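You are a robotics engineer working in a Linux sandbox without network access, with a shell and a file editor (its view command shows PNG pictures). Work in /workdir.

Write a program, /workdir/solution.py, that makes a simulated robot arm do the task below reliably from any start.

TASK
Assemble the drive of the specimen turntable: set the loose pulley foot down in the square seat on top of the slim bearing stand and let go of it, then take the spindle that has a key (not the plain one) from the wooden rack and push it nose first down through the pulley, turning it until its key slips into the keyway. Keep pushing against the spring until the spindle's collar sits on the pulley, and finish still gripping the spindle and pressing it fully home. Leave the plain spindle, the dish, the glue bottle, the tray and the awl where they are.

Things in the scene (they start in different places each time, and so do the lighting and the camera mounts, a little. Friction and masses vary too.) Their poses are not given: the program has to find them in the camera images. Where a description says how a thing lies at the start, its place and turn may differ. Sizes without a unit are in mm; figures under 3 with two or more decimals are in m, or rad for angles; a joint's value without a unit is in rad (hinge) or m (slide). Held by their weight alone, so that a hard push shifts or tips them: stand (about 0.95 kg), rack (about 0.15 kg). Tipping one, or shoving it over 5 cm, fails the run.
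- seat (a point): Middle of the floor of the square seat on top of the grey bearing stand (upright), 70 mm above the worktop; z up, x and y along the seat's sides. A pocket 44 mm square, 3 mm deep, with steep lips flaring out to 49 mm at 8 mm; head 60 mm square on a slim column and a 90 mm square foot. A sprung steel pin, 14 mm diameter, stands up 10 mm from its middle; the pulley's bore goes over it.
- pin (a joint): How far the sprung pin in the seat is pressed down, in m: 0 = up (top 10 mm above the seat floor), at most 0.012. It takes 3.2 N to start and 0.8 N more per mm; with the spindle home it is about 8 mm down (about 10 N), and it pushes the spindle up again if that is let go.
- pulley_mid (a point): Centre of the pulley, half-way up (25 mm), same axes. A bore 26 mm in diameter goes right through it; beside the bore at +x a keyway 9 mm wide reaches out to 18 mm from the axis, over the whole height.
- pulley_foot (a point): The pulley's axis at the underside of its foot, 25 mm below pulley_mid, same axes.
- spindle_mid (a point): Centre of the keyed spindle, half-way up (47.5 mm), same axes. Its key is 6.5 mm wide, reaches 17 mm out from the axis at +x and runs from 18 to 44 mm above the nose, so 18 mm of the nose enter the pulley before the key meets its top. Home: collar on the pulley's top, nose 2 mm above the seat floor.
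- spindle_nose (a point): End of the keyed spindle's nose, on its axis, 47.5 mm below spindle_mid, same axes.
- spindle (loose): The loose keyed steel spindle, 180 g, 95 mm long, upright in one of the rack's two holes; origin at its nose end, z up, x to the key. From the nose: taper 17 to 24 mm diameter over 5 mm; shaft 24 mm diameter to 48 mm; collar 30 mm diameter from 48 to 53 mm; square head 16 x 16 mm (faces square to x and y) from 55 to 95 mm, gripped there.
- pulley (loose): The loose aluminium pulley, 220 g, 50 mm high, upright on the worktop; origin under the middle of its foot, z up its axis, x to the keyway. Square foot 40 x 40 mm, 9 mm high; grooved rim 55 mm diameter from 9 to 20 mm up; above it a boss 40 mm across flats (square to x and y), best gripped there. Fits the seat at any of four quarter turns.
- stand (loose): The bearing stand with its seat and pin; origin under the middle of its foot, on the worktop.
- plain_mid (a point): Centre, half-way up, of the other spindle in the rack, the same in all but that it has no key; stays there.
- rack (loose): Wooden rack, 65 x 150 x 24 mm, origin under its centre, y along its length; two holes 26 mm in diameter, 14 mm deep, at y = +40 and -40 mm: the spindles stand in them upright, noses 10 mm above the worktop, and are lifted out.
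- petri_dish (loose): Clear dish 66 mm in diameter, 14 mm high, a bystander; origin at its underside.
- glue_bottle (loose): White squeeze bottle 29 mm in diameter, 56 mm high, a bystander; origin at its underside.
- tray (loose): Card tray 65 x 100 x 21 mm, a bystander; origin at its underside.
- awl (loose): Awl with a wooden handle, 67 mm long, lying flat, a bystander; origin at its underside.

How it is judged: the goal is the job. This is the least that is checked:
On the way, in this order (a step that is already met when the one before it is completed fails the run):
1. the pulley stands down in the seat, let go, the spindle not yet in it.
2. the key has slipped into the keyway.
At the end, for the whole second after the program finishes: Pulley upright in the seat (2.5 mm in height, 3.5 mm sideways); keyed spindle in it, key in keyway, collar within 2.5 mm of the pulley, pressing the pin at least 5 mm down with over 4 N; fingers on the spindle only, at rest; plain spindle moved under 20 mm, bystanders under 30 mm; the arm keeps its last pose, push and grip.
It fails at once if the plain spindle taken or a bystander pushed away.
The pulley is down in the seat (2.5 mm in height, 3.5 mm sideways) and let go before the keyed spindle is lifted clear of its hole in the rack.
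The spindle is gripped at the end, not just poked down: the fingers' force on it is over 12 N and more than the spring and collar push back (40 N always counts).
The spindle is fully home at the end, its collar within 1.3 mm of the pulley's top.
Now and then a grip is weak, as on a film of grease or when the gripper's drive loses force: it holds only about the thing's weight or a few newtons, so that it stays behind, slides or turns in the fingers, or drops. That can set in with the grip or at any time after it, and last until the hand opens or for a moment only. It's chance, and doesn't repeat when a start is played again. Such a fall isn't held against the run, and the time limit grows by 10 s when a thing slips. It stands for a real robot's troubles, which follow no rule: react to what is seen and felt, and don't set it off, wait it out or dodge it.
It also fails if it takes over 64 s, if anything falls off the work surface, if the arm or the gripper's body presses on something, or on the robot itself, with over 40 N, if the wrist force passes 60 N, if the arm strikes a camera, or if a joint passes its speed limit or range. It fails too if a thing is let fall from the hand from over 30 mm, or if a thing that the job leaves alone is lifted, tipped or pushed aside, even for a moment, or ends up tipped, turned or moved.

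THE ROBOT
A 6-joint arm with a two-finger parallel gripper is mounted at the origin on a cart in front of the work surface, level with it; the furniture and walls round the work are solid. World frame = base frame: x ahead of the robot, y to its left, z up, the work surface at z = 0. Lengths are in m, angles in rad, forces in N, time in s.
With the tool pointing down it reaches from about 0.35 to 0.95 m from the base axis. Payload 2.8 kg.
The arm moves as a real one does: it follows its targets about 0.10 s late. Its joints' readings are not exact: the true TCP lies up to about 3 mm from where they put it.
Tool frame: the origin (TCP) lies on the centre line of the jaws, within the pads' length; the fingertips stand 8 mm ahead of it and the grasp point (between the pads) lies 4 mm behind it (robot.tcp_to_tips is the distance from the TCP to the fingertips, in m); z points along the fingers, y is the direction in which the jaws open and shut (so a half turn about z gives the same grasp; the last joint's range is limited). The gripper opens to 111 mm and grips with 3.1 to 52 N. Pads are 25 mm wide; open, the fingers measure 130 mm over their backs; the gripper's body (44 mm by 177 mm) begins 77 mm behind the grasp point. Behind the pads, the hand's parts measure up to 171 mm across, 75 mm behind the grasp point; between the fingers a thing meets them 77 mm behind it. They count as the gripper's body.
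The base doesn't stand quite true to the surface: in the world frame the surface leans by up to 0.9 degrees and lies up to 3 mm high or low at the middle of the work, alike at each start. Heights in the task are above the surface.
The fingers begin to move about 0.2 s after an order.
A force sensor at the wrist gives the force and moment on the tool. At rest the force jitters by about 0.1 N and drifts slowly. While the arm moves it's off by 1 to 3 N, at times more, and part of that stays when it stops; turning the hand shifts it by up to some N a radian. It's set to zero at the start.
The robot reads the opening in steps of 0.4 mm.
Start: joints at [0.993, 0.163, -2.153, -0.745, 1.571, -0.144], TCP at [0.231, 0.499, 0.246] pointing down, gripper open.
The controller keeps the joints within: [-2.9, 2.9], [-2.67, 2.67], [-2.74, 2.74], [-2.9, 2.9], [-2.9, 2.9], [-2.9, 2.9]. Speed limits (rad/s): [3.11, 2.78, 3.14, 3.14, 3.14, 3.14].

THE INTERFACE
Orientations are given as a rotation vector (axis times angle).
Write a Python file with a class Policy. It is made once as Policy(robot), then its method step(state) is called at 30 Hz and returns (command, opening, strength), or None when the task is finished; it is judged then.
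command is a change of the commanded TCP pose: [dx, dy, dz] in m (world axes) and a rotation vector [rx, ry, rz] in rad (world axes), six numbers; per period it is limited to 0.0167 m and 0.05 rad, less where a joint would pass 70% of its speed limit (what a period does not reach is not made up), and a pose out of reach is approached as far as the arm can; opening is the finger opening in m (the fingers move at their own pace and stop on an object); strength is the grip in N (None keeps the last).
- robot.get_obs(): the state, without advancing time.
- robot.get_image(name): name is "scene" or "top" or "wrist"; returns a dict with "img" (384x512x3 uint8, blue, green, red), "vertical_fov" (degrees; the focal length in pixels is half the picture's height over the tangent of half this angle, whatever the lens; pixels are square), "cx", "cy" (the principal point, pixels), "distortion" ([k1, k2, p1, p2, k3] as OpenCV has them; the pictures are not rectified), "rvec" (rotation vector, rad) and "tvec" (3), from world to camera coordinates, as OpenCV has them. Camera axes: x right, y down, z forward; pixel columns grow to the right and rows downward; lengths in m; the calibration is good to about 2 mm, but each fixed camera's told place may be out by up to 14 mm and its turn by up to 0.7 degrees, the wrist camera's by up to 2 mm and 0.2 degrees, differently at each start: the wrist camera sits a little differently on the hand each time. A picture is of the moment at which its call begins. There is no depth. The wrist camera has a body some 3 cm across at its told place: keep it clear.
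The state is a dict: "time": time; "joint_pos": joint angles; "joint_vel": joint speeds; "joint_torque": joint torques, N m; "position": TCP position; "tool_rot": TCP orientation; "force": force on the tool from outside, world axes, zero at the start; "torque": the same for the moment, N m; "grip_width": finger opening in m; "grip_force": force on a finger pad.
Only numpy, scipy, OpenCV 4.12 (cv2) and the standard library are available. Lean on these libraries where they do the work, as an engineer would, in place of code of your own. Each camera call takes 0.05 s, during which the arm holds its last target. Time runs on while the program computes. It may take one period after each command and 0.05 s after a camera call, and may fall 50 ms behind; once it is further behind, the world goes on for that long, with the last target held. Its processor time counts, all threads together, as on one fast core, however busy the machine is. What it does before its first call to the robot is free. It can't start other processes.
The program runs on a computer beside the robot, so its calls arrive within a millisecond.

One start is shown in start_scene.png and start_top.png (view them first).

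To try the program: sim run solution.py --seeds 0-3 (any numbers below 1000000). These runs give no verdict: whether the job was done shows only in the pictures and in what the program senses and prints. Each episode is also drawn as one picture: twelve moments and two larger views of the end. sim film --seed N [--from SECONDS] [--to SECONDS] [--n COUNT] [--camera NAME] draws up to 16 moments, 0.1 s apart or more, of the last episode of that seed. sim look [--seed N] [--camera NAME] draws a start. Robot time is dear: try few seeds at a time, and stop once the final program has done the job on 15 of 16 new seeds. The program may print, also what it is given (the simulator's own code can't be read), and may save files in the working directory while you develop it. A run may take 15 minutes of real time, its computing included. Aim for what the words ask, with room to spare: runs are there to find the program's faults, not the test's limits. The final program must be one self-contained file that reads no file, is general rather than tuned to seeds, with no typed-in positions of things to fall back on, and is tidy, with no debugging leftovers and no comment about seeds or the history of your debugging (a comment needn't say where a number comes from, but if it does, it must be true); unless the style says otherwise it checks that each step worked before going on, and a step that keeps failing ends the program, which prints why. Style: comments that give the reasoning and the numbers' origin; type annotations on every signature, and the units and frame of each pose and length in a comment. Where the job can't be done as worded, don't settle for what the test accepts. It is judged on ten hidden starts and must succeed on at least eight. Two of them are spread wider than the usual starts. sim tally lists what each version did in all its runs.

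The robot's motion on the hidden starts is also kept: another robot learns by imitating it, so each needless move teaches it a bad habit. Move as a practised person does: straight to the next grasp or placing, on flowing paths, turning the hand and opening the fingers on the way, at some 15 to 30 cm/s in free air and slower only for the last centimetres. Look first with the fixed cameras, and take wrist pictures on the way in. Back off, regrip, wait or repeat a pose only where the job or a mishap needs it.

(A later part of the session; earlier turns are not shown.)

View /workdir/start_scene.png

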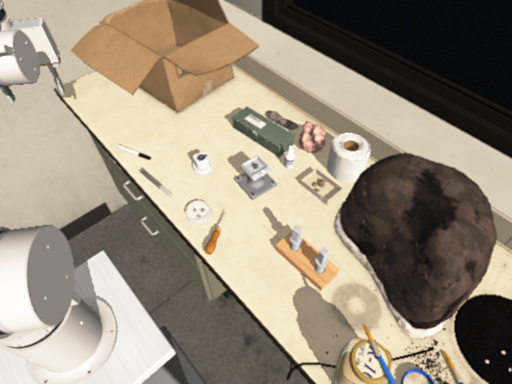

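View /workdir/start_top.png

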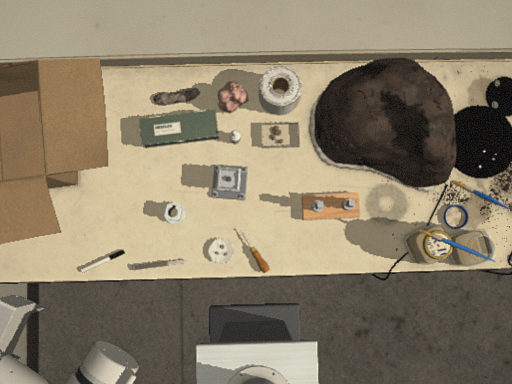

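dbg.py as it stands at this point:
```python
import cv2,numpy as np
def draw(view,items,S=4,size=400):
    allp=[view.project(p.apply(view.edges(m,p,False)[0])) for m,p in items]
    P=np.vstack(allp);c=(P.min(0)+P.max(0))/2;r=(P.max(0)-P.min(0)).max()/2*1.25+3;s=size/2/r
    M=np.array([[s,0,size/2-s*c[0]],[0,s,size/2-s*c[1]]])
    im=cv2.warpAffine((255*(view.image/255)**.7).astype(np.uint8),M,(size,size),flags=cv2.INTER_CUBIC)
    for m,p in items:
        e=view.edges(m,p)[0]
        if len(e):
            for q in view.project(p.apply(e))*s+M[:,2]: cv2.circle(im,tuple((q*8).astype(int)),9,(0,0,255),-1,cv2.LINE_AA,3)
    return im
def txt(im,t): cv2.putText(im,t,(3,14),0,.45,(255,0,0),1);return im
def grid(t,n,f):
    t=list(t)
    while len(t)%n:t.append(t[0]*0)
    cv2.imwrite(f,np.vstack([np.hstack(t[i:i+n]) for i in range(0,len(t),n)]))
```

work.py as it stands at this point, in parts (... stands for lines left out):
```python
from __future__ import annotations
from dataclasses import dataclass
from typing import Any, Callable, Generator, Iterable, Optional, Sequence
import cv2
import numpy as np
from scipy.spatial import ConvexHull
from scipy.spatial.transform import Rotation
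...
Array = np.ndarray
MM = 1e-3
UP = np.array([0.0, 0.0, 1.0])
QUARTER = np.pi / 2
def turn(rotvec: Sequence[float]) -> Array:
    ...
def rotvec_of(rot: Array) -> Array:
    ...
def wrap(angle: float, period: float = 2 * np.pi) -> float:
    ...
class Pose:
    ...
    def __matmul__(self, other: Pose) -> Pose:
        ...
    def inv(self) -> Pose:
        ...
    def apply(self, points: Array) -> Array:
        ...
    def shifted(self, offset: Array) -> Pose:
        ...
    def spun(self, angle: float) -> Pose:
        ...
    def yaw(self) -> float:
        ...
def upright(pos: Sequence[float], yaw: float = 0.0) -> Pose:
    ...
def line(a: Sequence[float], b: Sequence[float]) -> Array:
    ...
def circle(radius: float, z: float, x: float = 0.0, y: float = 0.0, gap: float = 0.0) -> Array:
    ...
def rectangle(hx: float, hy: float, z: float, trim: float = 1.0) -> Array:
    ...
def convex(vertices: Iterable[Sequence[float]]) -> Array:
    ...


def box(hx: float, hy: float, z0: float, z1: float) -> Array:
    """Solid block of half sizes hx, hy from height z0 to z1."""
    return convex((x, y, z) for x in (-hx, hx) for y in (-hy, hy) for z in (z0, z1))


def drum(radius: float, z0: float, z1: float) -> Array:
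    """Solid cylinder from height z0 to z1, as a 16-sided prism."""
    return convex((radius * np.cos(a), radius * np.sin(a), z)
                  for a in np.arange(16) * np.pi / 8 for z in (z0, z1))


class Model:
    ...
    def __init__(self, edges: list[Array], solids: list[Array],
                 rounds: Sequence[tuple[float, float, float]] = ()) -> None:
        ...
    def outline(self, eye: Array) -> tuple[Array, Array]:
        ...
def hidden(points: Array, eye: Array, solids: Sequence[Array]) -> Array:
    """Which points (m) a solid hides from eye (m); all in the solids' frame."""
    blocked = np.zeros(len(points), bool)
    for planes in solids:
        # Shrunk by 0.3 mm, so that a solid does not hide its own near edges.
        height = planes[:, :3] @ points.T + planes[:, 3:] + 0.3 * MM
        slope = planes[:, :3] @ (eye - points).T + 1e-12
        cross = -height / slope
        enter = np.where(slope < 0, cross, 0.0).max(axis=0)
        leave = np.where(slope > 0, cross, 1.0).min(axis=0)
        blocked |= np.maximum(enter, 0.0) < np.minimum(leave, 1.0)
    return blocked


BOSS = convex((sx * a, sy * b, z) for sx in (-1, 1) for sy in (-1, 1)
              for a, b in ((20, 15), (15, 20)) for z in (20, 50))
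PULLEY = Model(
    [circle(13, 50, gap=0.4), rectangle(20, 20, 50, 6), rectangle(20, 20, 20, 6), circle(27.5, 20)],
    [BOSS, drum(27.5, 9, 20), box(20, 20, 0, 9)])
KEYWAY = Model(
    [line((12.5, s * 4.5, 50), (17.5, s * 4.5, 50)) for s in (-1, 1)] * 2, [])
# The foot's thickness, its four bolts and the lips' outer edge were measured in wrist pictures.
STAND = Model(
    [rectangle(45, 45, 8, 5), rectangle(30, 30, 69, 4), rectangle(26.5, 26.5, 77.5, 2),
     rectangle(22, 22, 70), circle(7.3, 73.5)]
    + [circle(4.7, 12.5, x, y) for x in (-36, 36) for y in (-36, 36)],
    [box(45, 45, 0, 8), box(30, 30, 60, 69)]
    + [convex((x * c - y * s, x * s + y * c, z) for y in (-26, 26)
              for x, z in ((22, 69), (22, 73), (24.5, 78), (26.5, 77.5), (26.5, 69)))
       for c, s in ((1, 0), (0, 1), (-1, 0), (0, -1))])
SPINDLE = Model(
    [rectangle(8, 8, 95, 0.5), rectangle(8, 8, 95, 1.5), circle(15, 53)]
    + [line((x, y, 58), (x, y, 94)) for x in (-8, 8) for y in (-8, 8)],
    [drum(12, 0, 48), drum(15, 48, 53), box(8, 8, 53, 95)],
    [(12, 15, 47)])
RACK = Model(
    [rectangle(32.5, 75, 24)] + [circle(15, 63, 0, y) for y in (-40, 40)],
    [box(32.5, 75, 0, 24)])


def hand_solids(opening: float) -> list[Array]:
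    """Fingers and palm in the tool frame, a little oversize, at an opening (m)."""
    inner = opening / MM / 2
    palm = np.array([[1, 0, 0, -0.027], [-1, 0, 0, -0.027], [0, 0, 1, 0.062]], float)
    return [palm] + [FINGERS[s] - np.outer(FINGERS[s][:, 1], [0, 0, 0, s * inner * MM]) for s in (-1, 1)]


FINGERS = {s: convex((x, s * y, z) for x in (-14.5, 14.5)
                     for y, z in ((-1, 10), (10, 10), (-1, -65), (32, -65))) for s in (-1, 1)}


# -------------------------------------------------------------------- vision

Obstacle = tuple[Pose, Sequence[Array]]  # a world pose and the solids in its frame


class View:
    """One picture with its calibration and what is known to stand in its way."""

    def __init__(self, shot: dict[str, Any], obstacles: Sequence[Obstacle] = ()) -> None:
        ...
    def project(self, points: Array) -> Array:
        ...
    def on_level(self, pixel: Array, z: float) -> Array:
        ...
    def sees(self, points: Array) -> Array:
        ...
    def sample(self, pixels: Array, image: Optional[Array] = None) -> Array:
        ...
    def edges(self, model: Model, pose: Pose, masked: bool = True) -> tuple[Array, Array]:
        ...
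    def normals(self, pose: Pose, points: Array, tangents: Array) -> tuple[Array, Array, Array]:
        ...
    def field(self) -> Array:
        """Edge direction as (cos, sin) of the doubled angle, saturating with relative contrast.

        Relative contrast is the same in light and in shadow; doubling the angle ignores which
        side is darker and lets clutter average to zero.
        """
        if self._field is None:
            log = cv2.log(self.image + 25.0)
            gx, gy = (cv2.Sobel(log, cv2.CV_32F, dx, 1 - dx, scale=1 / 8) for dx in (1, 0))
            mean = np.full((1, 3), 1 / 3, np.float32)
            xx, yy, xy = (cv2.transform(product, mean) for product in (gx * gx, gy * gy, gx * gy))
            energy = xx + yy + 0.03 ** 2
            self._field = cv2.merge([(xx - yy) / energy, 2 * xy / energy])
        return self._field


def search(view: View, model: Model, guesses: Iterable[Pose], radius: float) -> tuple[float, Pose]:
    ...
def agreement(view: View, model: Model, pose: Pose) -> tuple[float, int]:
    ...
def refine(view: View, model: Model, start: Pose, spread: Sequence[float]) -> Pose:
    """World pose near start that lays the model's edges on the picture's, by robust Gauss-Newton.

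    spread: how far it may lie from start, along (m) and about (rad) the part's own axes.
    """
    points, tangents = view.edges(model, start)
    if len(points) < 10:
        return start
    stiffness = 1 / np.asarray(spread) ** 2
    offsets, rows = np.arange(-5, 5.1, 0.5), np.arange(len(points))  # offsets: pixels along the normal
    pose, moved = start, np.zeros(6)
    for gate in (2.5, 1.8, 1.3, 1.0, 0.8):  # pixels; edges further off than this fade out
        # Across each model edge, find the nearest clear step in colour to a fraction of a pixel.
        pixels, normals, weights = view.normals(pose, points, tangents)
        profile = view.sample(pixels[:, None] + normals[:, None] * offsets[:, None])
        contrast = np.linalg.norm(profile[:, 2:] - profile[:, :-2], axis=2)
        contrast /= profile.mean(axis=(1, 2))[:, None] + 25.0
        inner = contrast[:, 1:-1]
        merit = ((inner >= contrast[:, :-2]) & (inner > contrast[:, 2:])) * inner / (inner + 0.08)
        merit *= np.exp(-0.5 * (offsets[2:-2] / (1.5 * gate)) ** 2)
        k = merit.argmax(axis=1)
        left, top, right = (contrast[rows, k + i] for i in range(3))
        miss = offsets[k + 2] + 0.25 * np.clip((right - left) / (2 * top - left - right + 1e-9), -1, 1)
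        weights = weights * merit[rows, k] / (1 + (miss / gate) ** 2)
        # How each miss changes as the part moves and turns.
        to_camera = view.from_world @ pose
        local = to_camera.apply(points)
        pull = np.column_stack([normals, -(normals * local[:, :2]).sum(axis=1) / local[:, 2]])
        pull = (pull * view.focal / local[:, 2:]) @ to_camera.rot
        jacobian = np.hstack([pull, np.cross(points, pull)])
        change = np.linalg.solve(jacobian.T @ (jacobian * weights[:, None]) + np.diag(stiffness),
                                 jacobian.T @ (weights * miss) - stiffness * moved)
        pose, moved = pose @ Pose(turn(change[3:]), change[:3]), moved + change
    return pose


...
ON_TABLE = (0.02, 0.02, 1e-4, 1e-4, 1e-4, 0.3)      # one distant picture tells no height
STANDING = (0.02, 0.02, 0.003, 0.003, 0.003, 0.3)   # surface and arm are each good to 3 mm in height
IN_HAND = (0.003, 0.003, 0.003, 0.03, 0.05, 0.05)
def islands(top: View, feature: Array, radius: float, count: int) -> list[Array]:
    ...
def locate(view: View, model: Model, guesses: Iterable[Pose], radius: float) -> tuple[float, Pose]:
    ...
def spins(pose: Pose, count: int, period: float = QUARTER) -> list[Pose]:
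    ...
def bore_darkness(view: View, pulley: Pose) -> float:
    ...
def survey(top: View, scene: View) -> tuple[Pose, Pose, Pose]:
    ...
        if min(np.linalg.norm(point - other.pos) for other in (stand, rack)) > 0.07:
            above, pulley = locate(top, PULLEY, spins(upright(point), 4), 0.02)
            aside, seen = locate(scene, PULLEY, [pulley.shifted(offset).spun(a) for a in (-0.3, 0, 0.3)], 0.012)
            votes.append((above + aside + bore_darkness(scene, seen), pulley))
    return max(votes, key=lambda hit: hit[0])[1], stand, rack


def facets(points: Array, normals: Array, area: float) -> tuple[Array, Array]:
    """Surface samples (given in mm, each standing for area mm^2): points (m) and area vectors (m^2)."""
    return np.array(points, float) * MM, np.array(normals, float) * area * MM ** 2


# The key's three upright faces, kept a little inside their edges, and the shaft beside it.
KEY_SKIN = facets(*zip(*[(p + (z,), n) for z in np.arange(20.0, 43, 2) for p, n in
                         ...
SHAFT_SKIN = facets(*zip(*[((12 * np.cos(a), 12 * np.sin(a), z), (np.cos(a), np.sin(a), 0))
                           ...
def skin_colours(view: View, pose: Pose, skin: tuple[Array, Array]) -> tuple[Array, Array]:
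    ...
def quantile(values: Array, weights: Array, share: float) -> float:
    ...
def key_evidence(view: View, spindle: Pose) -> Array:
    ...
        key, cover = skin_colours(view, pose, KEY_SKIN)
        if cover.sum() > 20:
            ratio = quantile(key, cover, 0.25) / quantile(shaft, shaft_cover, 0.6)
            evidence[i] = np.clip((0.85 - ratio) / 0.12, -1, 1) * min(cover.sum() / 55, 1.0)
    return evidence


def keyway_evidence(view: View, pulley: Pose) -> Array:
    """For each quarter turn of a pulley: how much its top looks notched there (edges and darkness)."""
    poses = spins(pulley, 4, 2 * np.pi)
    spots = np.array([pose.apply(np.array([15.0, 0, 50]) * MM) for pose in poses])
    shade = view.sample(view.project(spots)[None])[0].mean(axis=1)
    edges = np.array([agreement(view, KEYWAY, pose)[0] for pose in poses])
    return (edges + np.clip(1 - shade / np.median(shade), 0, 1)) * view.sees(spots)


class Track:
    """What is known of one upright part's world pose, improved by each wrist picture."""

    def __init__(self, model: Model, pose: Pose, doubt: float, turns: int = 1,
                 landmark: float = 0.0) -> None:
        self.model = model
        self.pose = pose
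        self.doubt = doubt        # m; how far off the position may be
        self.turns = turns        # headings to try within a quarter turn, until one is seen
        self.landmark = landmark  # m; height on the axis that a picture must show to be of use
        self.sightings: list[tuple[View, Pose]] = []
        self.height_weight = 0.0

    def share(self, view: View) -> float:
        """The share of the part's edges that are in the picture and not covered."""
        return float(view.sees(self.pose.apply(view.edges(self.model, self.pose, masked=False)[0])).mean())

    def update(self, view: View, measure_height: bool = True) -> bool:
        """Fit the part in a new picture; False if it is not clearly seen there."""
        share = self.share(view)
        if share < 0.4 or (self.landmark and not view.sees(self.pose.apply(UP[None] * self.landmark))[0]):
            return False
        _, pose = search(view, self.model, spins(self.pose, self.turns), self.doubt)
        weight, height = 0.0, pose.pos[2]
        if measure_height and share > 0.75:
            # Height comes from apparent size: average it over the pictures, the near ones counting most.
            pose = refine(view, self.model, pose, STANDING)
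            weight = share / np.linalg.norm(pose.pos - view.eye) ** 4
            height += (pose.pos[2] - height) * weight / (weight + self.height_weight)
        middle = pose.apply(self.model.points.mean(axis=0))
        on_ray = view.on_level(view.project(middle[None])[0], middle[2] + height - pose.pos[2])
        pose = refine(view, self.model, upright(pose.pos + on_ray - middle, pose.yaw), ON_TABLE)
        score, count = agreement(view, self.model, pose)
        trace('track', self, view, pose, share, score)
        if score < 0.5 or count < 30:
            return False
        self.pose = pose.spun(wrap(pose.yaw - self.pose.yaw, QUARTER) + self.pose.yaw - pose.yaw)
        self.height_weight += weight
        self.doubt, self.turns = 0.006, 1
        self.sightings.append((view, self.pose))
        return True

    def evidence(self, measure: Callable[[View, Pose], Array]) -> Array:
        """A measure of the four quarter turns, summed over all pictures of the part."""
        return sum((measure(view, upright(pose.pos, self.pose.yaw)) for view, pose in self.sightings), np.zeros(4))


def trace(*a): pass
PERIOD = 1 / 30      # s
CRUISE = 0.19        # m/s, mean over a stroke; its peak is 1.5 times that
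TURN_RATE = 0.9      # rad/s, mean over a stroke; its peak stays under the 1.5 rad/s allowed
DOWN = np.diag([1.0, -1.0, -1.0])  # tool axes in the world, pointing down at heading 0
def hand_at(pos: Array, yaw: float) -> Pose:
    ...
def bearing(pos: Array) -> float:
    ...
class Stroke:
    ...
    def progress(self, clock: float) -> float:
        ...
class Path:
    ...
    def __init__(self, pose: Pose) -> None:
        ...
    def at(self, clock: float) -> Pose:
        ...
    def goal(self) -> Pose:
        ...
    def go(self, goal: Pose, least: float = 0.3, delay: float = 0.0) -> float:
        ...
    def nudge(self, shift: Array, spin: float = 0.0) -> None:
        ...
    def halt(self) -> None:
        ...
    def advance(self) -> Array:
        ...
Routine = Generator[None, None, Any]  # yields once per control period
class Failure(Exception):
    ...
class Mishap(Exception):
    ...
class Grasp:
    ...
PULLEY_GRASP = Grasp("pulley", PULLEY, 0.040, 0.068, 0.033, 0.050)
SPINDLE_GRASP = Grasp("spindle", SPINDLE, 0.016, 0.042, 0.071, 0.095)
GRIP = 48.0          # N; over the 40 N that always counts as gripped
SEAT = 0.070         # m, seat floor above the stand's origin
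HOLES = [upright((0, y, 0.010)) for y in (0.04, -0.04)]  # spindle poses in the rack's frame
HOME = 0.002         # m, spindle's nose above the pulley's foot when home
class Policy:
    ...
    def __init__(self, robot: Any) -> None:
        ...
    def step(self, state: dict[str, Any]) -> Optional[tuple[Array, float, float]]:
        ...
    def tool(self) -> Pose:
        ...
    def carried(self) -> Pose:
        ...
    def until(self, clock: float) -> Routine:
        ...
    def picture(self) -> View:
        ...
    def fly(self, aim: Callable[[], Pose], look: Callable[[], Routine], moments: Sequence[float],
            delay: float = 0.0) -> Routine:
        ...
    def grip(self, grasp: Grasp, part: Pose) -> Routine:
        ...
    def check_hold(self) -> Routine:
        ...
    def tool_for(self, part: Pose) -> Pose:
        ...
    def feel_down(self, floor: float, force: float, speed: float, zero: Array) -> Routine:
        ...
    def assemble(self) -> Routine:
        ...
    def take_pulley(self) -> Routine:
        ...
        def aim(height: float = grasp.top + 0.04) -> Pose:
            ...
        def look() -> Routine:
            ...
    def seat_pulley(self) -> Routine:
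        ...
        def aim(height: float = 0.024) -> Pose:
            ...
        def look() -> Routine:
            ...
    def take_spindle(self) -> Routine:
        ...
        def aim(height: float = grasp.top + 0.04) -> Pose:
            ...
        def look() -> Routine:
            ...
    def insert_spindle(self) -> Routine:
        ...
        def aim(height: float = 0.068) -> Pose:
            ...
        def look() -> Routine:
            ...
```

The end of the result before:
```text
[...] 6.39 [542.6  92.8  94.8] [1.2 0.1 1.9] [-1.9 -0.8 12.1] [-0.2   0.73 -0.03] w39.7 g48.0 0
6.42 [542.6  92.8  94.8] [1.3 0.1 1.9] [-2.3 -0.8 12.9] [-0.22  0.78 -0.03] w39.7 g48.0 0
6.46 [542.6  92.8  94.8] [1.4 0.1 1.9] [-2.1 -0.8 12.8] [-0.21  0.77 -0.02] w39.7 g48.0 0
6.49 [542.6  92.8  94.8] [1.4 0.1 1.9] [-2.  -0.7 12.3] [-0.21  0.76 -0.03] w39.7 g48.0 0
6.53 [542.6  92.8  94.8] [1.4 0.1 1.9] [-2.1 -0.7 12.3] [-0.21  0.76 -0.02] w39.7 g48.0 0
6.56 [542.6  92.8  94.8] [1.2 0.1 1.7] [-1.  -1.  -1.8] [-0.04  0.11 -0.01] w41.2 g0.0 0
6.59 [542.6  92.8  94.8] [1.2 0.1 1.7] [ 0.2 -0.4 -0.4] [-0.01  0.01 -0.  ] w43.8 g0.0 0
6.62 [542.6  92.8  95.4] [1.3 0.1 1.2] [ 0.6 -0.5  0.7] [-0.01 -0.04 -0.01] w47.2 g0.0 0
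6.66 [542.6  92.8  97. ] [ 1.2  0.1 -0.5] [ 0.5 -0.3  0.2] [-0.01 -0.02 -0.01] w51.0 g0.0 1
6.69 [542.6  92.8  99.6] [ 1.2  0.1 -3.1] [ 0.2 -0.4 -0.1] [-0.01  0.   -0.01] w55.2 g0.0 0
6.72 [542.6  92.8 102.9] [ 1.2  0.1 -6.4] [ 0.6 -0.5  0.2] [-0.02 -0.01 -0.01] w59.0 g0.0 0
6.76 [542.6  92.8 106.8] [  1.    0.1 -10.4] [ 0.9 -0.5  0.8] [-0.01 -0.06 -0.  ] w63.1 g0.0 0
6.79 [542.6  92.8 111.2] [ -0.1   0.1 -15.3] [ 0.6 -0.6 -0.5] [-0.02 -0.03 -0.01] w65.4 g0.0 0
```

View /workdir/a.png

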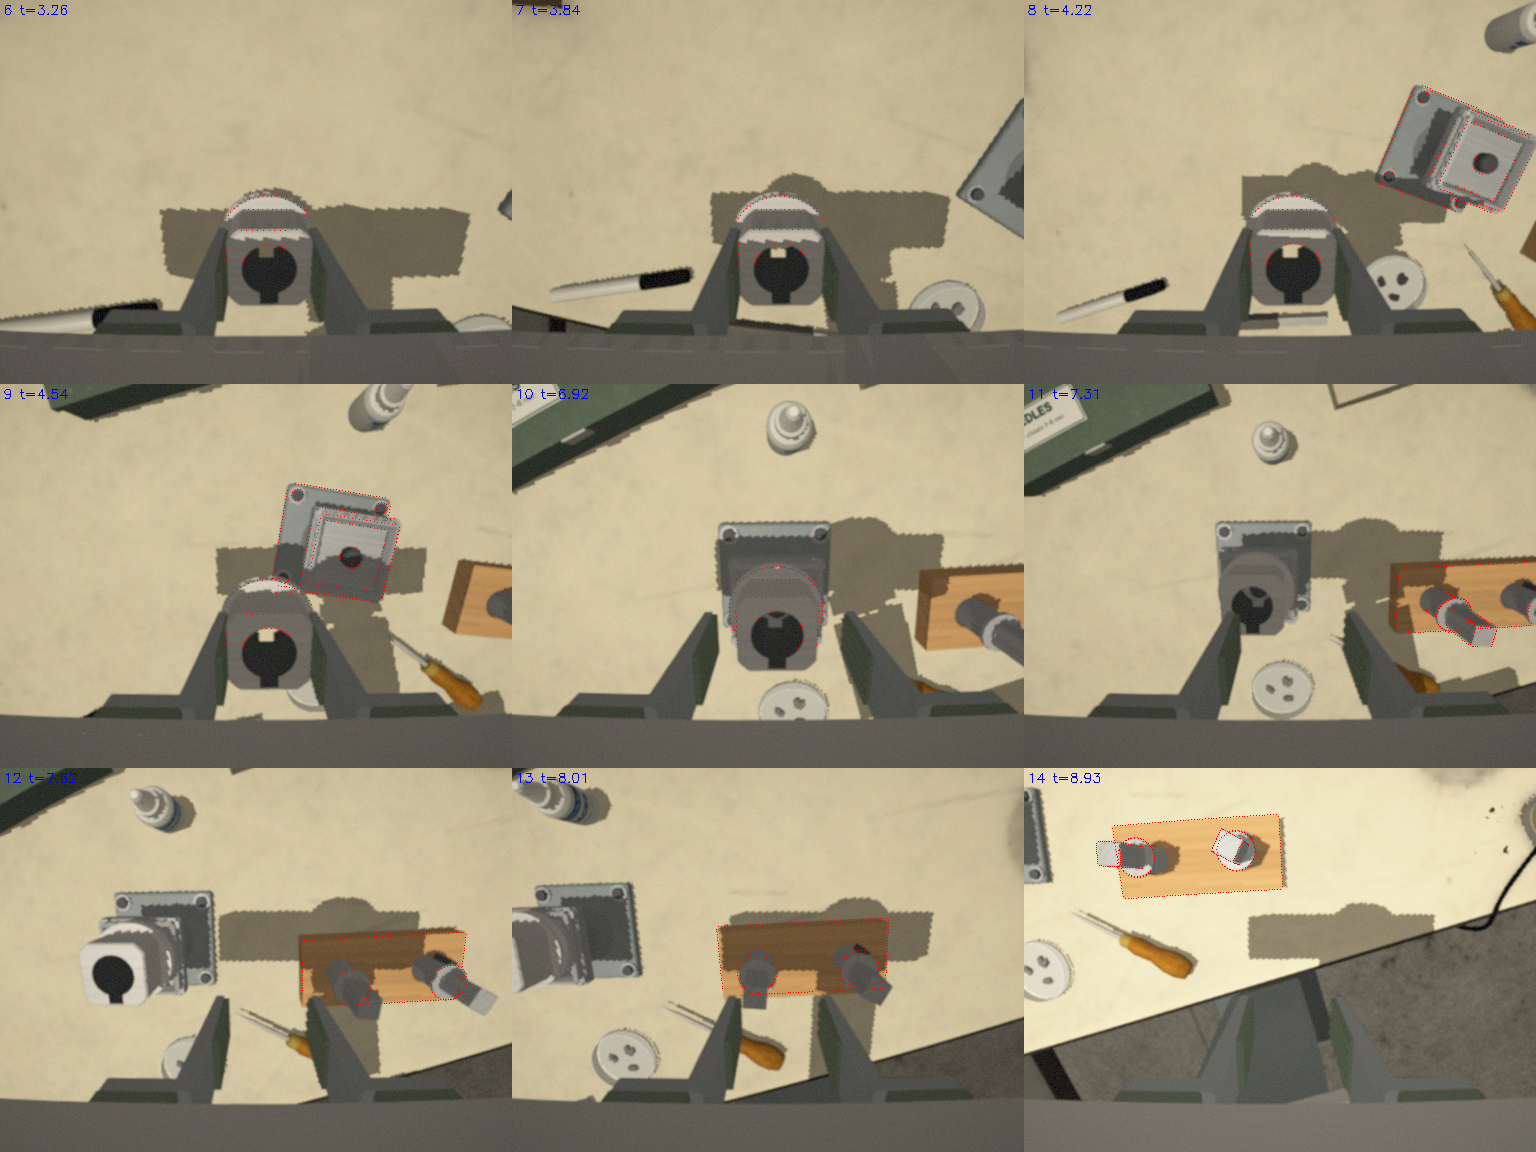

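```bash
cd /workdir; cat > show2.py <<'E'
import sys,pickle;from work import *;import work as W;from dbg import *
out=[]
for a in sys.argv[1:]:
    r,idx=a.split(':');L=pickle.load(open(f'data/run_{r}.pkl','rb'));idx=eval(f'[{idx}]')
    for tag,m,j,R,p,s in L['fits']:
        if j in idx and not(tag=='hold' and m=='PULLEY'):
            n,st,im=L['pics'][j];v=View(im,[(Pose(turn(st['tool_rot']),st['position']),hand_solids(st['grip_width']))])
            out.append(txt(draw(v,[(getattr(W,m),Pose(R,p))]),f'{r} {j} {m} {s:.2f}'))
grid(out,4,'a.png')
E
python3 show2.py dfed:8,9,10,11,12,13 1c01:8,9,13,14
```

View /workdir/a.png

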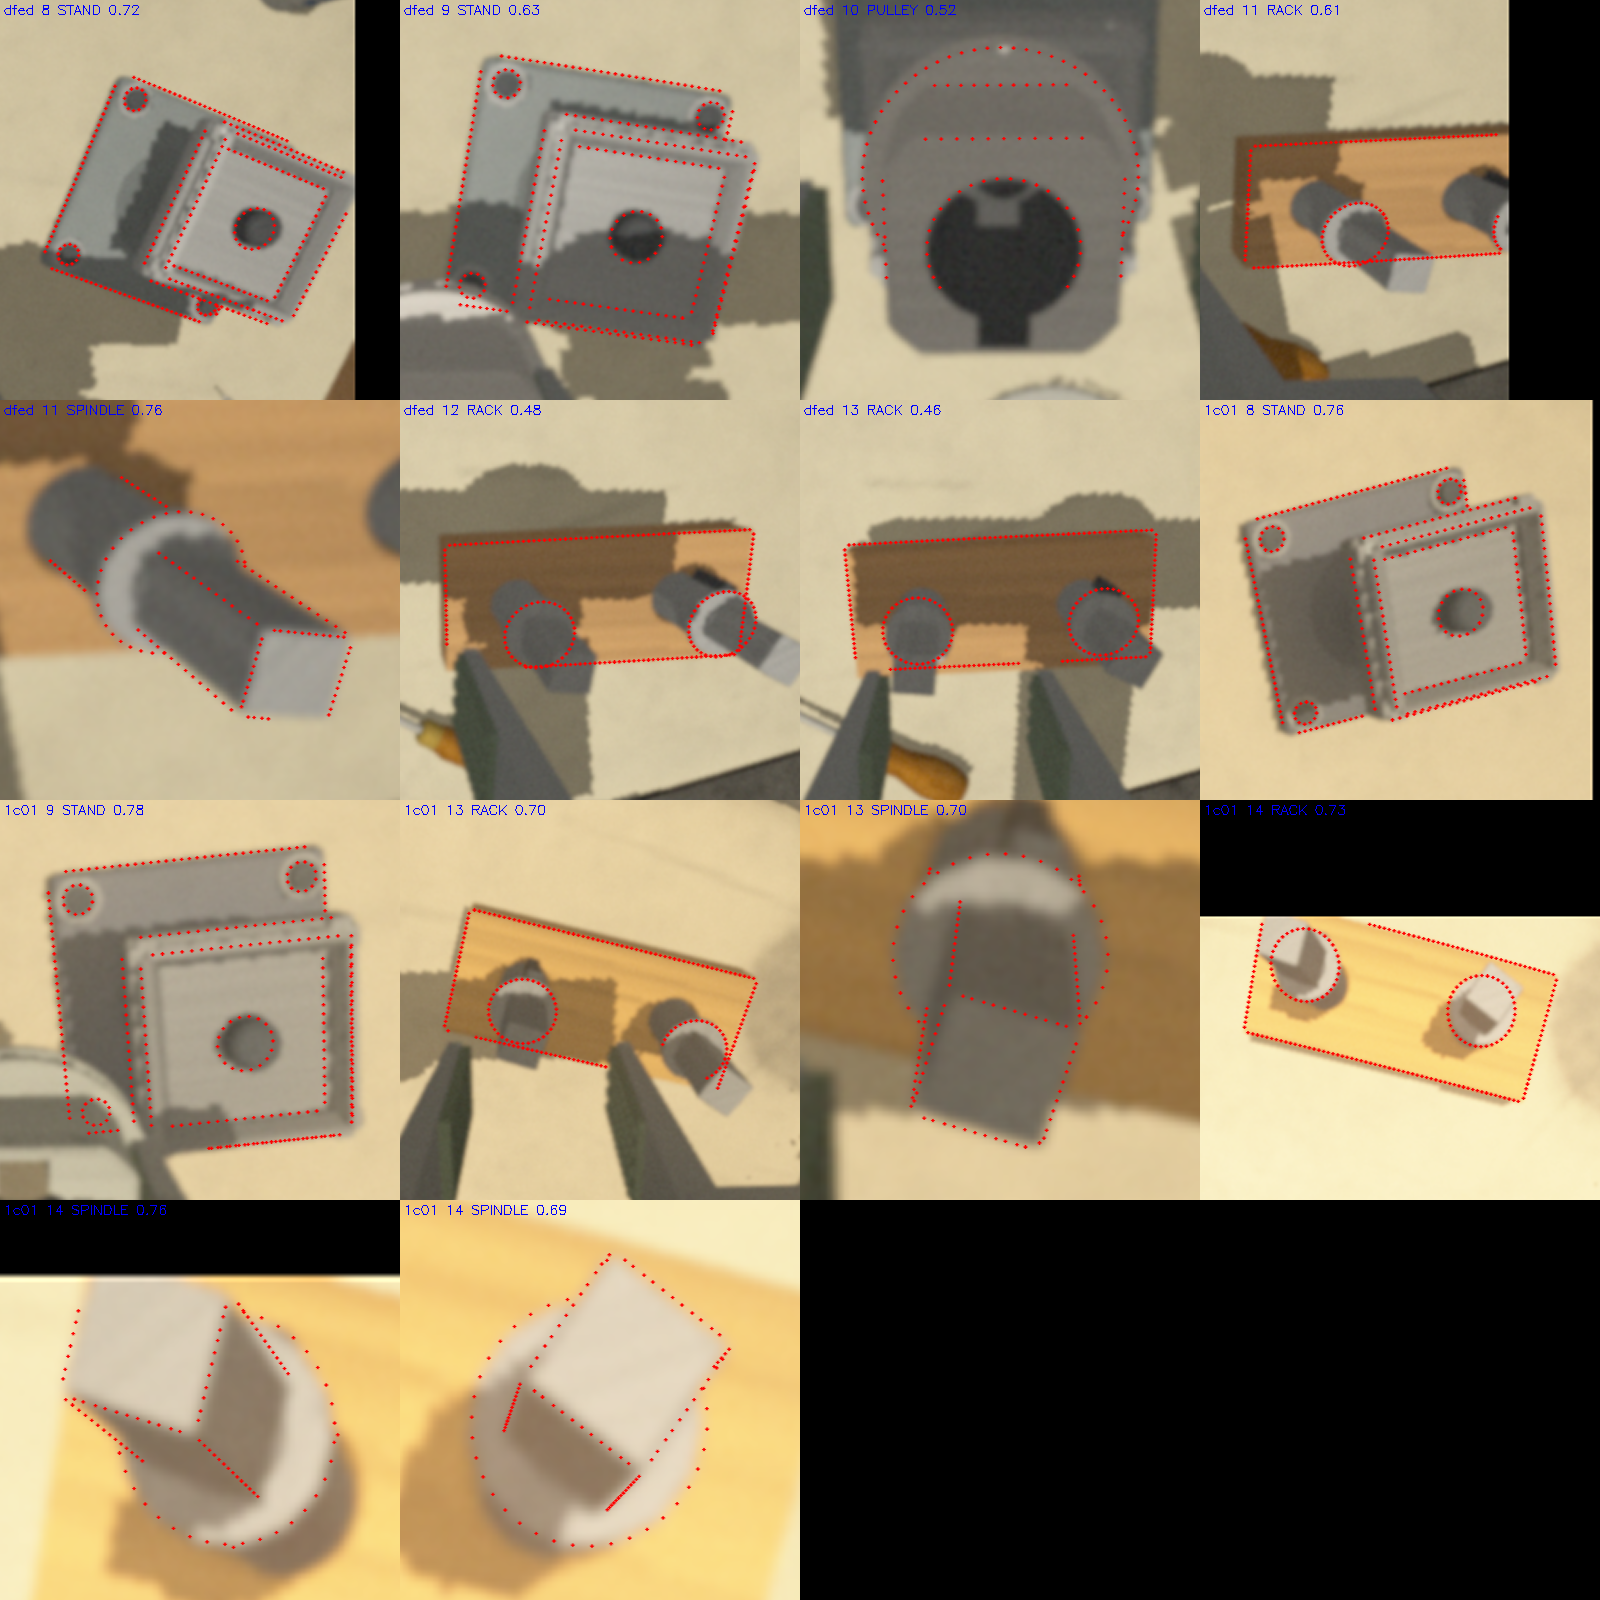

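```bash
cd /workdir; python3 - <<'E'
s=open('work.py').read()
def rep(a,b,n=1):
    global s
    assert a in s,a
    s=s.replace(a,b)
def cut(a,b,new):
    global s
    i=s.index(a);j=s.index(b,i);s=s[:i]+new+s[j:]
rep("[[1, 0, 0, -0.027], [-1, 0, 0, -0.027], [0, 0, 1, 0.062]]","[[1, 0, 0, -0.022], [-1, 0, 0, -0.022], [0, 0, 1, 0.078]]")
rep("for x in (-14.5, 14.5)\n                     for y, z in ((-1, 10), (10, 10), (-1, -65), (32, -65)))","for x in (-13.5, 13.5)\n                     for y, z in ((-1, 9), (7, 9), (-1, -78), (26, -78)))")
rep("Obstacle = tuple","""# A shadow changes brightness but hardly hue, so hue is made to count double in an edge.
HUE_GAIN = (2 * np.eye(3) - np.full((3, 3), 1 / 3)).astype(np.float32)
Obstacle = tuple""")
rep("log = cv2.log(self.image + 25.0)","log = cv2.transform(cv2.log(self.image + 25.0), HUE_GAIN)")
rep("0.03 ** 2","0.022 ** 2")
rep("np.linalg.norm(profile[:, 2:] - profile[:, :-2], axis=2)","np.linalg.norm((profile[:, 2:] - profile[:, :-2]) @ HUE_GAIN, axis=2)")
rep("inner / (inner + 0.08)","inner / (inner + 0.06)")
rep("    [box(32.5, 75, 0, 24)])","    [box(32.5, 75, 0, 24)] + [drum(12, 24, 105, y) for y in (-40, 40)])")
rep("[circle(15, 63, 0, y) for y in (-40, 40)]","[circle(r, z, 0, y) for y in (-40, 40) for r, z in ((15, 63), (12.3, 24))]")
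rep("def drum(radius: float, z0: float, z1: float)","def drum(radius: float, z0: float, z1: float, y: float = 0.0)")
rep("convex((radius * np.cos(a), radius * np.sin(a), z)","convex((radius * np.cos(a), y + radius * np.sin(a), z)")
cut("class Track:","    def evidence(",'''class Track:
    """What is known of one upright part's world pose, improved by each wrist picture."""

    def __init__(self, model: Model, pose: Pose, doubt: float, height_doubt: float,
                 turns: int = 1, landmark: float = 0.0) -> None:
        self.model = model
        self.pose = pose
        self.doubt = doubt        # m; how far off it may be sideways
        self.turns = turns        # headings to try within a quarter turn, until one is seen
        self.landmark = landmark  # m; height on the axis that a picture must show to be of use
        self.sightings: list[tuple[View, Pose]] = []
        # Weighted linear equations in the origin's x, y, z (m); at first only the expected height.
        self.equations = [np.array([[0, 0, 1, pose.pos[2]]]) / height_doubt]

    def update(self, view: View) -> bool:
        """Fit the part in a new picture; False if it is not clearly seen there."""
        edges = self.pose.apply(view.edges(self.model, self.pose, masked=False)[0])
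        seen = view.sees(edges)
        if seen.mean() < 0.5 or (self.landmark and not view.sees(self.pose.apply(UP[None] * self.landmark))[0]):
            return False
        pose = refine(view, self.model, search(view, self.model, spins(self.pose, self.turns), self.doubt)[1],
                      ON_TABLE)
        score = agreement(view, self.model, pose)[0]
        trace('track', self, view, pose, seen.mean(), score)
        if score < 0.45:
            return False
        pose = pose.spun(wrap(pose.yaw - self.pose.yaw, QUARTER) + self.pose.yaw - pose.yaw)
        self.sightings.append((view, pose))
        self.doubt, self.turns = 0.006, 1
        # One picture puts the part on a ray (good to about 0.7 mm); where the rays cross is its height.
        ray = edges[seen].mean(axis=0) + pose.pos - self.pose.pos - view.eye
        ray /= ray[2]
        self.equations.append(np.column_stack([np.eye(2), -ray[:2], (pose.pos - ray * pose.pos[2])[:2]]) / (0.7 * MM))
        system = np.vstack(self.equations)
        height = np.linalg.lstsq(system[:, :3], system[:, 3], rcond=None)[0][2]
        # Sideways the latest picture counts alone: the camera's mounting error turns with the hand.
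        self.pose = pose.shifted(ray * (height - pose.pos[2]))
        return True

''')
cut("def facets(","def keyway_evidence",'''def facets(samples: Iterable[tuple[Sequence[float], Sequence[float]]], area: float) -> tuple[Array, Array]:
    """Surface samples (point in mm, normal), each standing for area mm^2: points (m), area vectors (m^2)."""
    points, normals = zip(*samples)
    return np.array(points, float) * MM, np.array(normals, float) * area * MM ** 2


# In the spindle's frame: the key's upright faces (kept a little inside their edges), the shaft
# beside it, and the rack's top round the hole.
KEY_SKIN = facets(((p + (z,), n) for z in np.arange(19.5, 44, 1.5) for p, n in
                   [((16.5, y), (1, 0, 0)) for y in (-2, 0, 2)]
                   + [((x, s * 2.75), (0, s, 0)) for x in (13.5, 15.5) for s in (-1, 1)]), 3.4)
RING = [np.array([np.cos(a), np.sin(a), 0.0]) for a in np.arange(24) * np.pi / 12]
SHAFT_SKIN = facets(((12 * n + UP * z, n) for z in np.arange(18, 46, 4) for n in RING), 12.5)
WOOD_SKIN = facets(((24 * n + UP * 14, UP) for n in RING), 10.0)
SHAFT_HALO = [drum(13.3, 12, 48)]


def skin_colours(view: View, pose: Pose, skin: tuple[Array, Array]) -> tuple[Array, Array, Array]:
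    """Of a spindle's visible surface samples: colour, pixels covered, and whether clear of the shaft."""
    points, areas = skin
    eye = pose.inv().apply(view.eye)
    rays = eye - points
    cover = (rays * areas).sum(axis=1) * view.focal ** 2 / np.linalg.norm(rays, axis=1) ** 3
    seen = (cover > 0) & ~hidden(points, eye, SPINDLE.solids) & view.sees(pose.apply(points))
    clear = ~hidden(points - 0.3 * rays, eye, SHAFT_HALO)
    return view.sample(view.project(pose.apply(points))[None])[0][seen], cover[seen], clear[seen]


def quantile(values: Array, weights: Array, share: float) -> float:
    """Weighted quantile."""
    return float(np.quantile(values, share, weights=weights, method="inverted_cdf"))


def redness(colours: Array) -> Array:
    """Log ratio of red to blue, which a shadow leaves nearly unchanged."""
    return np.log((colours[:, 2] + 10) / (colours[:, 0] + 10))


def key_cues(view: View, spindle: Pose):
    out=np.full((4,4),np.nan)
    shaft, shaft_cover, _ = skin_colours(view, spindle, SHAFT_SKIN)
    wood = skin_colours(view, spindle, WOOD_SKIN)[0]
    if shaft_cover.sum() < 40 or len(wood) < 5:
        return out
    steel = quantile(redness(shaft), shaft_cover, 0.4)
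    for i, pose in enumerate(spins(spindle, 4, 2 * np.pi)):
        key, cover, clear = skin_colours(view, pose, KEY_SKIN)
        if cover.sum() > 10:
            out[i,:2]=quantile(key.mean(axis=1), cover, 0.25) / quantile(shaft.mean(axis=1), shaft_cover, 0.6),cover.sum()
        if cover[clear].sum() > 5:
            out[i,2:]=(quantile(redness(key[clear]), cover[clear], 0.4)-steel)/(np.median(redness(wood))-steel),cover[clear].sum()
    return out


''')
open('work.py','w').write(s)
E
cat > t4.py <<'E'
from work import *;import work as W;from dbg import *;import pickle,sys,glob
np.set_printoptions(suppress=True,linewidth=200)
def load(f):
    L=pickle.load(open(f,'rb'))
    if 'log' in L: top,sc=L['top'],L['scene'];pics=[(l['st'],l['im']) for l in L['log']]
    else: top,sc=L['pics'][0][2],L['pics'][1][2];pics=[(st,im) for n,st,im in L['pics'][2:] if n=='wrist']
    return View(top),View(sc),[(st,View(im,[(Pose(turn(st['tool_rot']),st['position']),hand_solids(st['grip_width']))])) for st,im in pics]
last={}
W.trace=lambda *a:last.update(s=a[-1],sh=a[-2])
if __name__=='__main__':
  for f in sys.argv[1:]:
    top,sc,V=load(f);P,S,R=survey(top,sc);print('==',f)
    z=0
    for name,t in(('P',Track(PULLEY,P,.035,.005,6)),('S',Track(STAND,S,.035,.005)),('R',Track(RACK,R,.035,.005))):
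        sp=[Track(SPINDLE,R@h,.005,1e-4,8,.095) for h in HOLES]
        for i,(st,v) in enumerate(V):
            if name=='P' and 'run' in f and i>4:break
            if name=='S' and 'run' in f and i>7:break
            last.clear();ok=t.update(v)
            if last:print(name,i+2,ok,f"{last['sh']:.2f} {last['s']:.2f}",(t.pose.pos*1e3).round(1),round(np.degrees(t.pose.yaw),1),'scale z',round(refine(v,t.model,t.pose,STANDING).pos[2]*1e3,1))
            if ok and name=='R':
                for j,(q,h) in enumerate(zip(sp,HOLES)):
                    q.pose=upright((t.pose@h).pos,q.pose.yaw);q.equations=[np.array([[0,0,1,q.pose.pos[2]]])/1e-5];last.clear()
                    if q.update(v):print('    sp',j,f"{last['s']:.2f} {np.degrees(q.pose.yaw):6.1f}",' | '.join('%.2f(%3.0f) %.2f(%3.0f)'%tuple(c) for c in key_cues(v,q.pose)).replace('nan(nan)','   -     '))
E
python3 t4.py data/fly*.pkl data/run*.pkl
```

```text
== data/fly0.pkl
P 4 True 0.51 0.89 [569.7 197.2  -0. ] 59.9 scale z -0.8
P 5 True 1.00 0.79 [571.1 194.5  -3.2] 57.9 scale z -7.9
P 6 True 1.00 0.84 [571.5 193.9  -4.4] 57.1 scale z -8.2
P 7 True 1.00 0.84 [571.7 193.9  -4.6] 57.5 scale z -7.5
P 8 True 1.00 0.83 [571.7 194.   -4.7] 57.7 scale z -6.4
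P 9 True 1.00 0.87 [571.5 193.8  -4.7] 57.0 scale z -7.5
P 10 True 1.00 0.81 [570.8 193.4  -4.8] 58.4 scale z -7.4
P 11 True 1.00 0.78 [570.8 193.5  -4.7] 57.1 scale z -7.3
P 12 True 1.00 0.82 [570.6 193.3  -4.8] 57.7 scale z -8.8
P 13 True 1.00 0.85 [570.4 193.3  -4.8] 57.8 scale z -8.8
P 14 True 1.00 0.85 [570.2 193.5  -4.8] 57.9 scale z -8.4
P 15 True 0.70 0.88 [569.5 194.1  -4.7] 58.5 scale z -4.8
S 10 True 0.87 0.69 [560.7 -12.2   0. ] 76.2 scale z -0.5
S 11 True 1.00 0.77 [561.1 -14.9  -2.8] 76.1 scale z -3.7
S 12 True 1.00 0.80 [560.7 -16.7  -5.6] 76.1 scale z -5.6
S 13 True 0.95 0.81 [560.2 -17.4  -6.9] 76.2 scale z -6.8
S 14 True 1.00 0.83 [559.6 -17.7  -7.7] 76.0 scale z -5.0
S 15 True 1.00 0.71 [559.4 -16.7  -7. ] 75.7 scale z -5.5
S 16 True 1.00 0.80 [559.2 -16.5  -6.7] 75.7 scale z -5.9
S 17 True 1.00 0.82 [559.  -16.8  -6.8] 75.6 scale z -6.1
S 18 True 1.00 0.80 [558.9 -17.1  -6.9] 75.5 scale z -6.3
S 19 True 1.00 0.81 [558.8 -16.3  -6.7] 75.5 scale z -6.1
S 20 True 0.93 0.80 [558.7 -16.   -6.5] 75.4 scale z -7.5
S 21 True 0.70 0.84 [558.5 -15.9  -6.4] 75.5 scale z -8.1
R 15 True 0.66 0.93 [ 477.8 -239.6    0. ] -0.3 scale z 0.9
    sp 0 0.83  -15.2 0.68( 60) 0.26( 60) | 0.97( 91)    -      | 2.24( 57) 1.02( 57) |    -         -     
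R 16 True 0.76 0.90 [ 477.4 -240.9   -1.2] -0.4 scale z 0.6
    sp 0 0.82  -16.4 0.73( 62) 0.33( 62) | 0.98( 98)    -      | 2.17( 59) 1.04( 59) |    -         -     
R 17 True 1.00 0.86 [ 477.3 -240.3   -0.8] -0.5 scale z -4.0
    sp 0 0.79  -14.5 0.69( 72) 0.35( 72) | 0.94( 99) 0.97( 15) | 1.90( 42) 0.92( 42) |    -         -     
R 18 True 1.00 0.84 [ 478.3 -236.5    3.6] -0.5 scale z 1.7
    sp 0 0.70  -15.9 0.76( 70) 0.65( 70) | 0.95( 94) 1.07( 18) | 2.13( 35) 0.80( 35) |    -         -     
R 19 True 1.00 0.73 [ 475.3 -244.8   -6.7] -0.2 scale z -5.1
    sp 0 0.87  -13.0 0.77( 46) 0.44( 35) | 1.32( 50) 0.99( 34) |    -         -      |    -         -     
    sp 1 0.79    8.7 1.59( 88) 1.23( 47) | 0.99(101) 0.92( 16) |    -      0.49(  7) |    -         -     
R 20 True 0.91 0.92 [ 474.7 -242.8   -6.4] -0.4 scale z -6.6
    sp 0 0.78  -10.6    -         -      |    -         -      |    -         -      |    -         -     
    sp 1 0.84    9.1 2.06( 56) 1.24( 37) | 0.98( 68) 0.98( 25) |    -         -      |    -         -     
R 21 True 0.89 0.90 [ 474.7 -242.6   -6.3] -0.4 scale z -6.4
    sp 0 0.79  -13.3    -         -      |    -         -      |    -         -      |    -         -     
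== data/fly7.pkl
P 2 True 0.80 0.87 [472.4 301.8  -0. ] 64.0 scale z -1.6
P 3 True 1.00 0.84 [471.8 302.    0.7] 63.8 scale z -3.6
P 4 True 1.00 0.87 [472.2 300.9  -0.4] 63.3 scale z -4.3
P 5 True 1.00 0.76 [472.1 300.2  -0.9] 64.5 scale z -3.7
P 6 True 1.00 0.85 [471.9 299.9  -1. ] 64.0 scale z -4.0
P 7 True 1.00 0.82 [472.2 299.9  -1.1] 63.6 scale z -3.4
P 8 True 1.00 0.82 [472.4 300.1  -1.2] 63.7 scale z -3.4
P 9 True 1.00 0.89 [472.2 300.   -1.3] 63.5 scale z -3.3
P 10 True 1.00 0.86 [471.6 299.9  -1.4] 64.8 scale z -3.6
P 11 True 0.79 0.91 [470.9 300.   -1.4] 63.4 scale z -2.5
S 5 True 0.54 0.83 [464.  100.2   0. ] 81.1 scale z -3.8
S 10 True 0.72 0.79 [464.1 101.6   1.5] 80.6 scale z 0.6
S 11 True 1.00 0.69 [462.7  98.6  -2. ] 80.7 scale z -2.2
S 12 True 0.96 0.84 [462.2  98.8  -2.2] 80.8 scale z -1.4
S 13 True 1.00 0.84 [462.1  98.6  -2.3] 80.7 scale z -1.5
S 14 True 1.00 0.87 [462.1  98.8  -2.3] 80.4 scale z -1.2
S 15 True 0.91 0.86 [462.1  98.6  -2.4] 80.7 scale z -0.7
S 16 True 0.68 0.88 [461.6  98.7  -2.4] 80.7 scale z -1.8
R 12 True 0.72 0.92 [ 399.6 -160.1    0. ] 173.9 scale z -2.3
    sp 1 0.76  179.3 2.58( 16) 0.97(  8) |    -         -      | 0.45(110) 0.83( 41) | 1.00(116) 0.93( 10)
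R 13 True 0.77 0.90 [ 399.6 -159.8    0.1] 173.9 scale z -2.3
    sp 1 0.74  176.9    -         -      |    -         -      | 0.43(109) 0.85( 44) | 1.00(109) 0.99( 25)
R 14 True 0.76 0.87 [ 399.2 -160.6   -0.7] 174.0 scale z -2.9
    sp 0 0.81  134.0 3.34( 80) 1.04( 80) |    -         -      | 4.17( 67) 0.98( 67) | 0.98(118)    -     
R 15 True 0.77 0.86 [ 398.7 -161.3   -1.7] 174.0 scale z -2.7
R 16 True 0.83 0.88 [ 398.5 -161.2   -1.8] 174.0 scale z -3.2
    sp 0 0.86  132.0 3.09( 65) 1.05( 65) |    -         -      | 4.10( 74) 1.04( 74) | 0.98(117)    -     
    sp 1 0.77  179.3    -         -      | 3.57( 28) 1.04( 28) | 0.43(112) 0.72( 16) | 1.22( 86) 0.96( 53)
R 17 True 1.00 0.88 [ 397.6 -161.2   -2.3] 173.9 scale z -2.9
    sp 0 0.83  128.6 1.52( 18) 0.38( 18) |    -         -      | 1.72( 42) 1.01( 42) | 1.08( 58) 1.01( 24)
    sp 1 0.78  178.7    -         -      | 1.15( 63) 0.94( 38) | 0.48( 66) 0.64( 35) |    -         -     
R 18 True 1.00 0.88 [ 397.3 -161.1   -2.4] 173.8 scale z -3.2
    sp 0 0.80  128.3    -         -      |    -         -      | 1.43( 38) 0.99( 29) | 1.31( 40) 0.99( 29)
    sp 1 0.74 -179.9    -         -      | 0.99( 73) 1.01( 23) | 0.47( 63) 0.39( 43) |    -         -     
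R 19 True 1.00 0.91 [ 397.1 -161.3   -2.5] 173.9 scale z -2.6
    sp 0 0.82  128.8    -         -      | 1.23( 21) 0.63( 21) | 1.04( 56) 0.99( 22) | 2.01( 33) 1.01( 33)
    sp 1 0.76 -178.5 3.41( 39) 0.97( 39) | 0.96( 99) 1.08( 10) | 0.44( 77) 0.20( 48) |    -         -     
R 20 True 1.00 0.91 [ 397.  -161.3   -2.6] 173.9 scale z -2.3
    sp 0 0.88  127.4    -         -      | 1.45( 51) 1.00( 51) | 0.99( 78) 1.05( 15) | 2.29( 49) 1.07( 49)
    sp 1 0.75 -177.6 3.73( 57) 1.02( 57) | 0.99(116)    -      | 0.40( 84) 0.08( 84) |    -         -     
R 21 True 1.00 0.91 [ 397.  -161.2   -2.6] 173.9 scale z -2.3
    sp 0 0.88  126.0    -         -      | 1.51( 55) 0.94( 55) | 0.98( 86) 0.97( 12) | 2.30( 51) 0.99( 51)
    sp 1 0.76 -176.7 3.69( 61) 0.99( 61) | 0.97(114)    -      | 0.41( 80) 0.06( 80) |    -         -     
R 22 True 0.91 0.90 [ 396.8 -161.1   -2.6] 173.8 scale z -2.6
    sp 0 0.78  125.9    -         -      | 2.43( 85) 1.13( 53) | 0.98(111) 1.07(  6) | 2.95( 47) 0.91( 47)
== data/run_1c01.pkl
P 2 True 1.00 0.70 [453.9 228.5   0. ] -7.0 scale z -2.8
P 3 True 1.00 0.72 [454.2 227.7  -0.8] -6.5 scale z -3.6
P 4 True 1.00 0.84 [454.6 227.3  -1.6] -6.0 scale z -3.9
P 5 True 1.00 0.80 [454.8 227.3  -1.7] -6.4 scale z -3.7
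P 6 True 0.75 0.83 [455.1 227.   -2. ] -5.8 scale z -3.8
S 8 True 1.00 0.73 [550.1  67.9  -0. ] 15.5 scale z -4.5
S 9 True 0.97 0.72 [549.7  65.4  -3.4] 15.7 scale z -2.8
R 12 True 0.62 0.85 [ 477.9 -220.6   -0. ] 1.6 scale z -4.1
R 13 True 0.90 0.84 [ 476.7 -224.6   -5.1] 2.3 scale z -4.3
    sp 0 0.78   -2.8 0.75( 68) 0.75( 22) | 1.14( 46) 0.77( 46) |    -         -      | 1.24( 22) 0.72( 22)
    sp 1 0.84  -21.6 2.09( 74) 0.99( 45) | 0.93(100) 0.65( 11) | 1.19( 41) 0.76( 41) |    -         -     
R 14 True 0.91 0.91 [ 475.8 -222.9   -4.3] 1.0 scale z -4.2
    sp 0 0.83   -2.1    -         -      |    -         -      | 1.11( 48) 1.09( 33) | 1.24( 57) 1.03( 27)
    sp 1 0.78  -19.8    -         -      |    -         -      |    -         -      |    -         -     
== data/run_dfed.pkl
P 2 True 1.00 0.77 [466.5 286.8   0. ] 12.1 scale z -4.1
P 3 True 1.00 0.75 [467.4 285.   -2.1] 12.4 scale z -4.9
P 4 True 1.00 0.79 [466.8 285.   -1.7] 13.3 scale z -3.8
P 5 True 1.00 0.73 [466.8 284.9  -1.6] 13.5 scale z -3.6
P 6 True 0.69 0.89 [467.1 283.3  -2.3] 14.4 scale z -3.7
S 8 True 0.97 0.76 [544.   93.7   0. ] 73.6 scale z -1.2
S 9 True 1.00 0.66 [542.3  91.4  -3. ] 73.7 scale z -1.8
R 10 True 0.55 0.84 [461.2 -92.1   0. ] 165.8 scale z -2.6
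R 11 True 0.80 0.76 [460.7 -91.8  -0.2] 165.7 scale z -3.2
    sp 1 0.82  157.7 1.90( 26) 1.00( 15) |    -         -      | 0.88( 99) 0.91( 47) | 1.10(115) 0.95(  6)
R 12 True 0.95 0.68 [461.1 -90.5   1.2] 165.9 scale z -0.1
    sp 0 0.78  133.9 2.05( 68) 0.99( 68) |    -         -      | 0.39( 68) 0.01( 68) | 0.97(104)    -     
    sp 1 0.52  158.8    -         -      |    -         -      | 0.96(100) 0.98( 38) | 0.95( 99) 0.95( 46)
R 13 True 0.96 0.70 [460.  -93.4  -2.3] 165.3 scale z -4.0
    sp 0 0.59  135.3 0.96( 30) 0.58( 30) |    -         -      | 0.42( 71) 0.23( 44) | 0.99( 91) 0.94( 17)
    sp 1 0.68  157.7    -         -      | 0.97( 40) 0.90( 40) | 0.96( 63) 1.00( 19) | 0.96( 37) 0.92( 37)
R 14 True 1.00 0.91 [458.3 -92.   -2.9] 165.8 scale z -3.5
    sp 0 0.82  134.5    -         -      |    -         -      |    -         -      |    -         -     
    sp 1 0.82  158.6 1.79( 43) 0.95( 43) | 0.98( 68) 0.82( 11) | 1.80( 41) 1.00( 41) |    -         -
```

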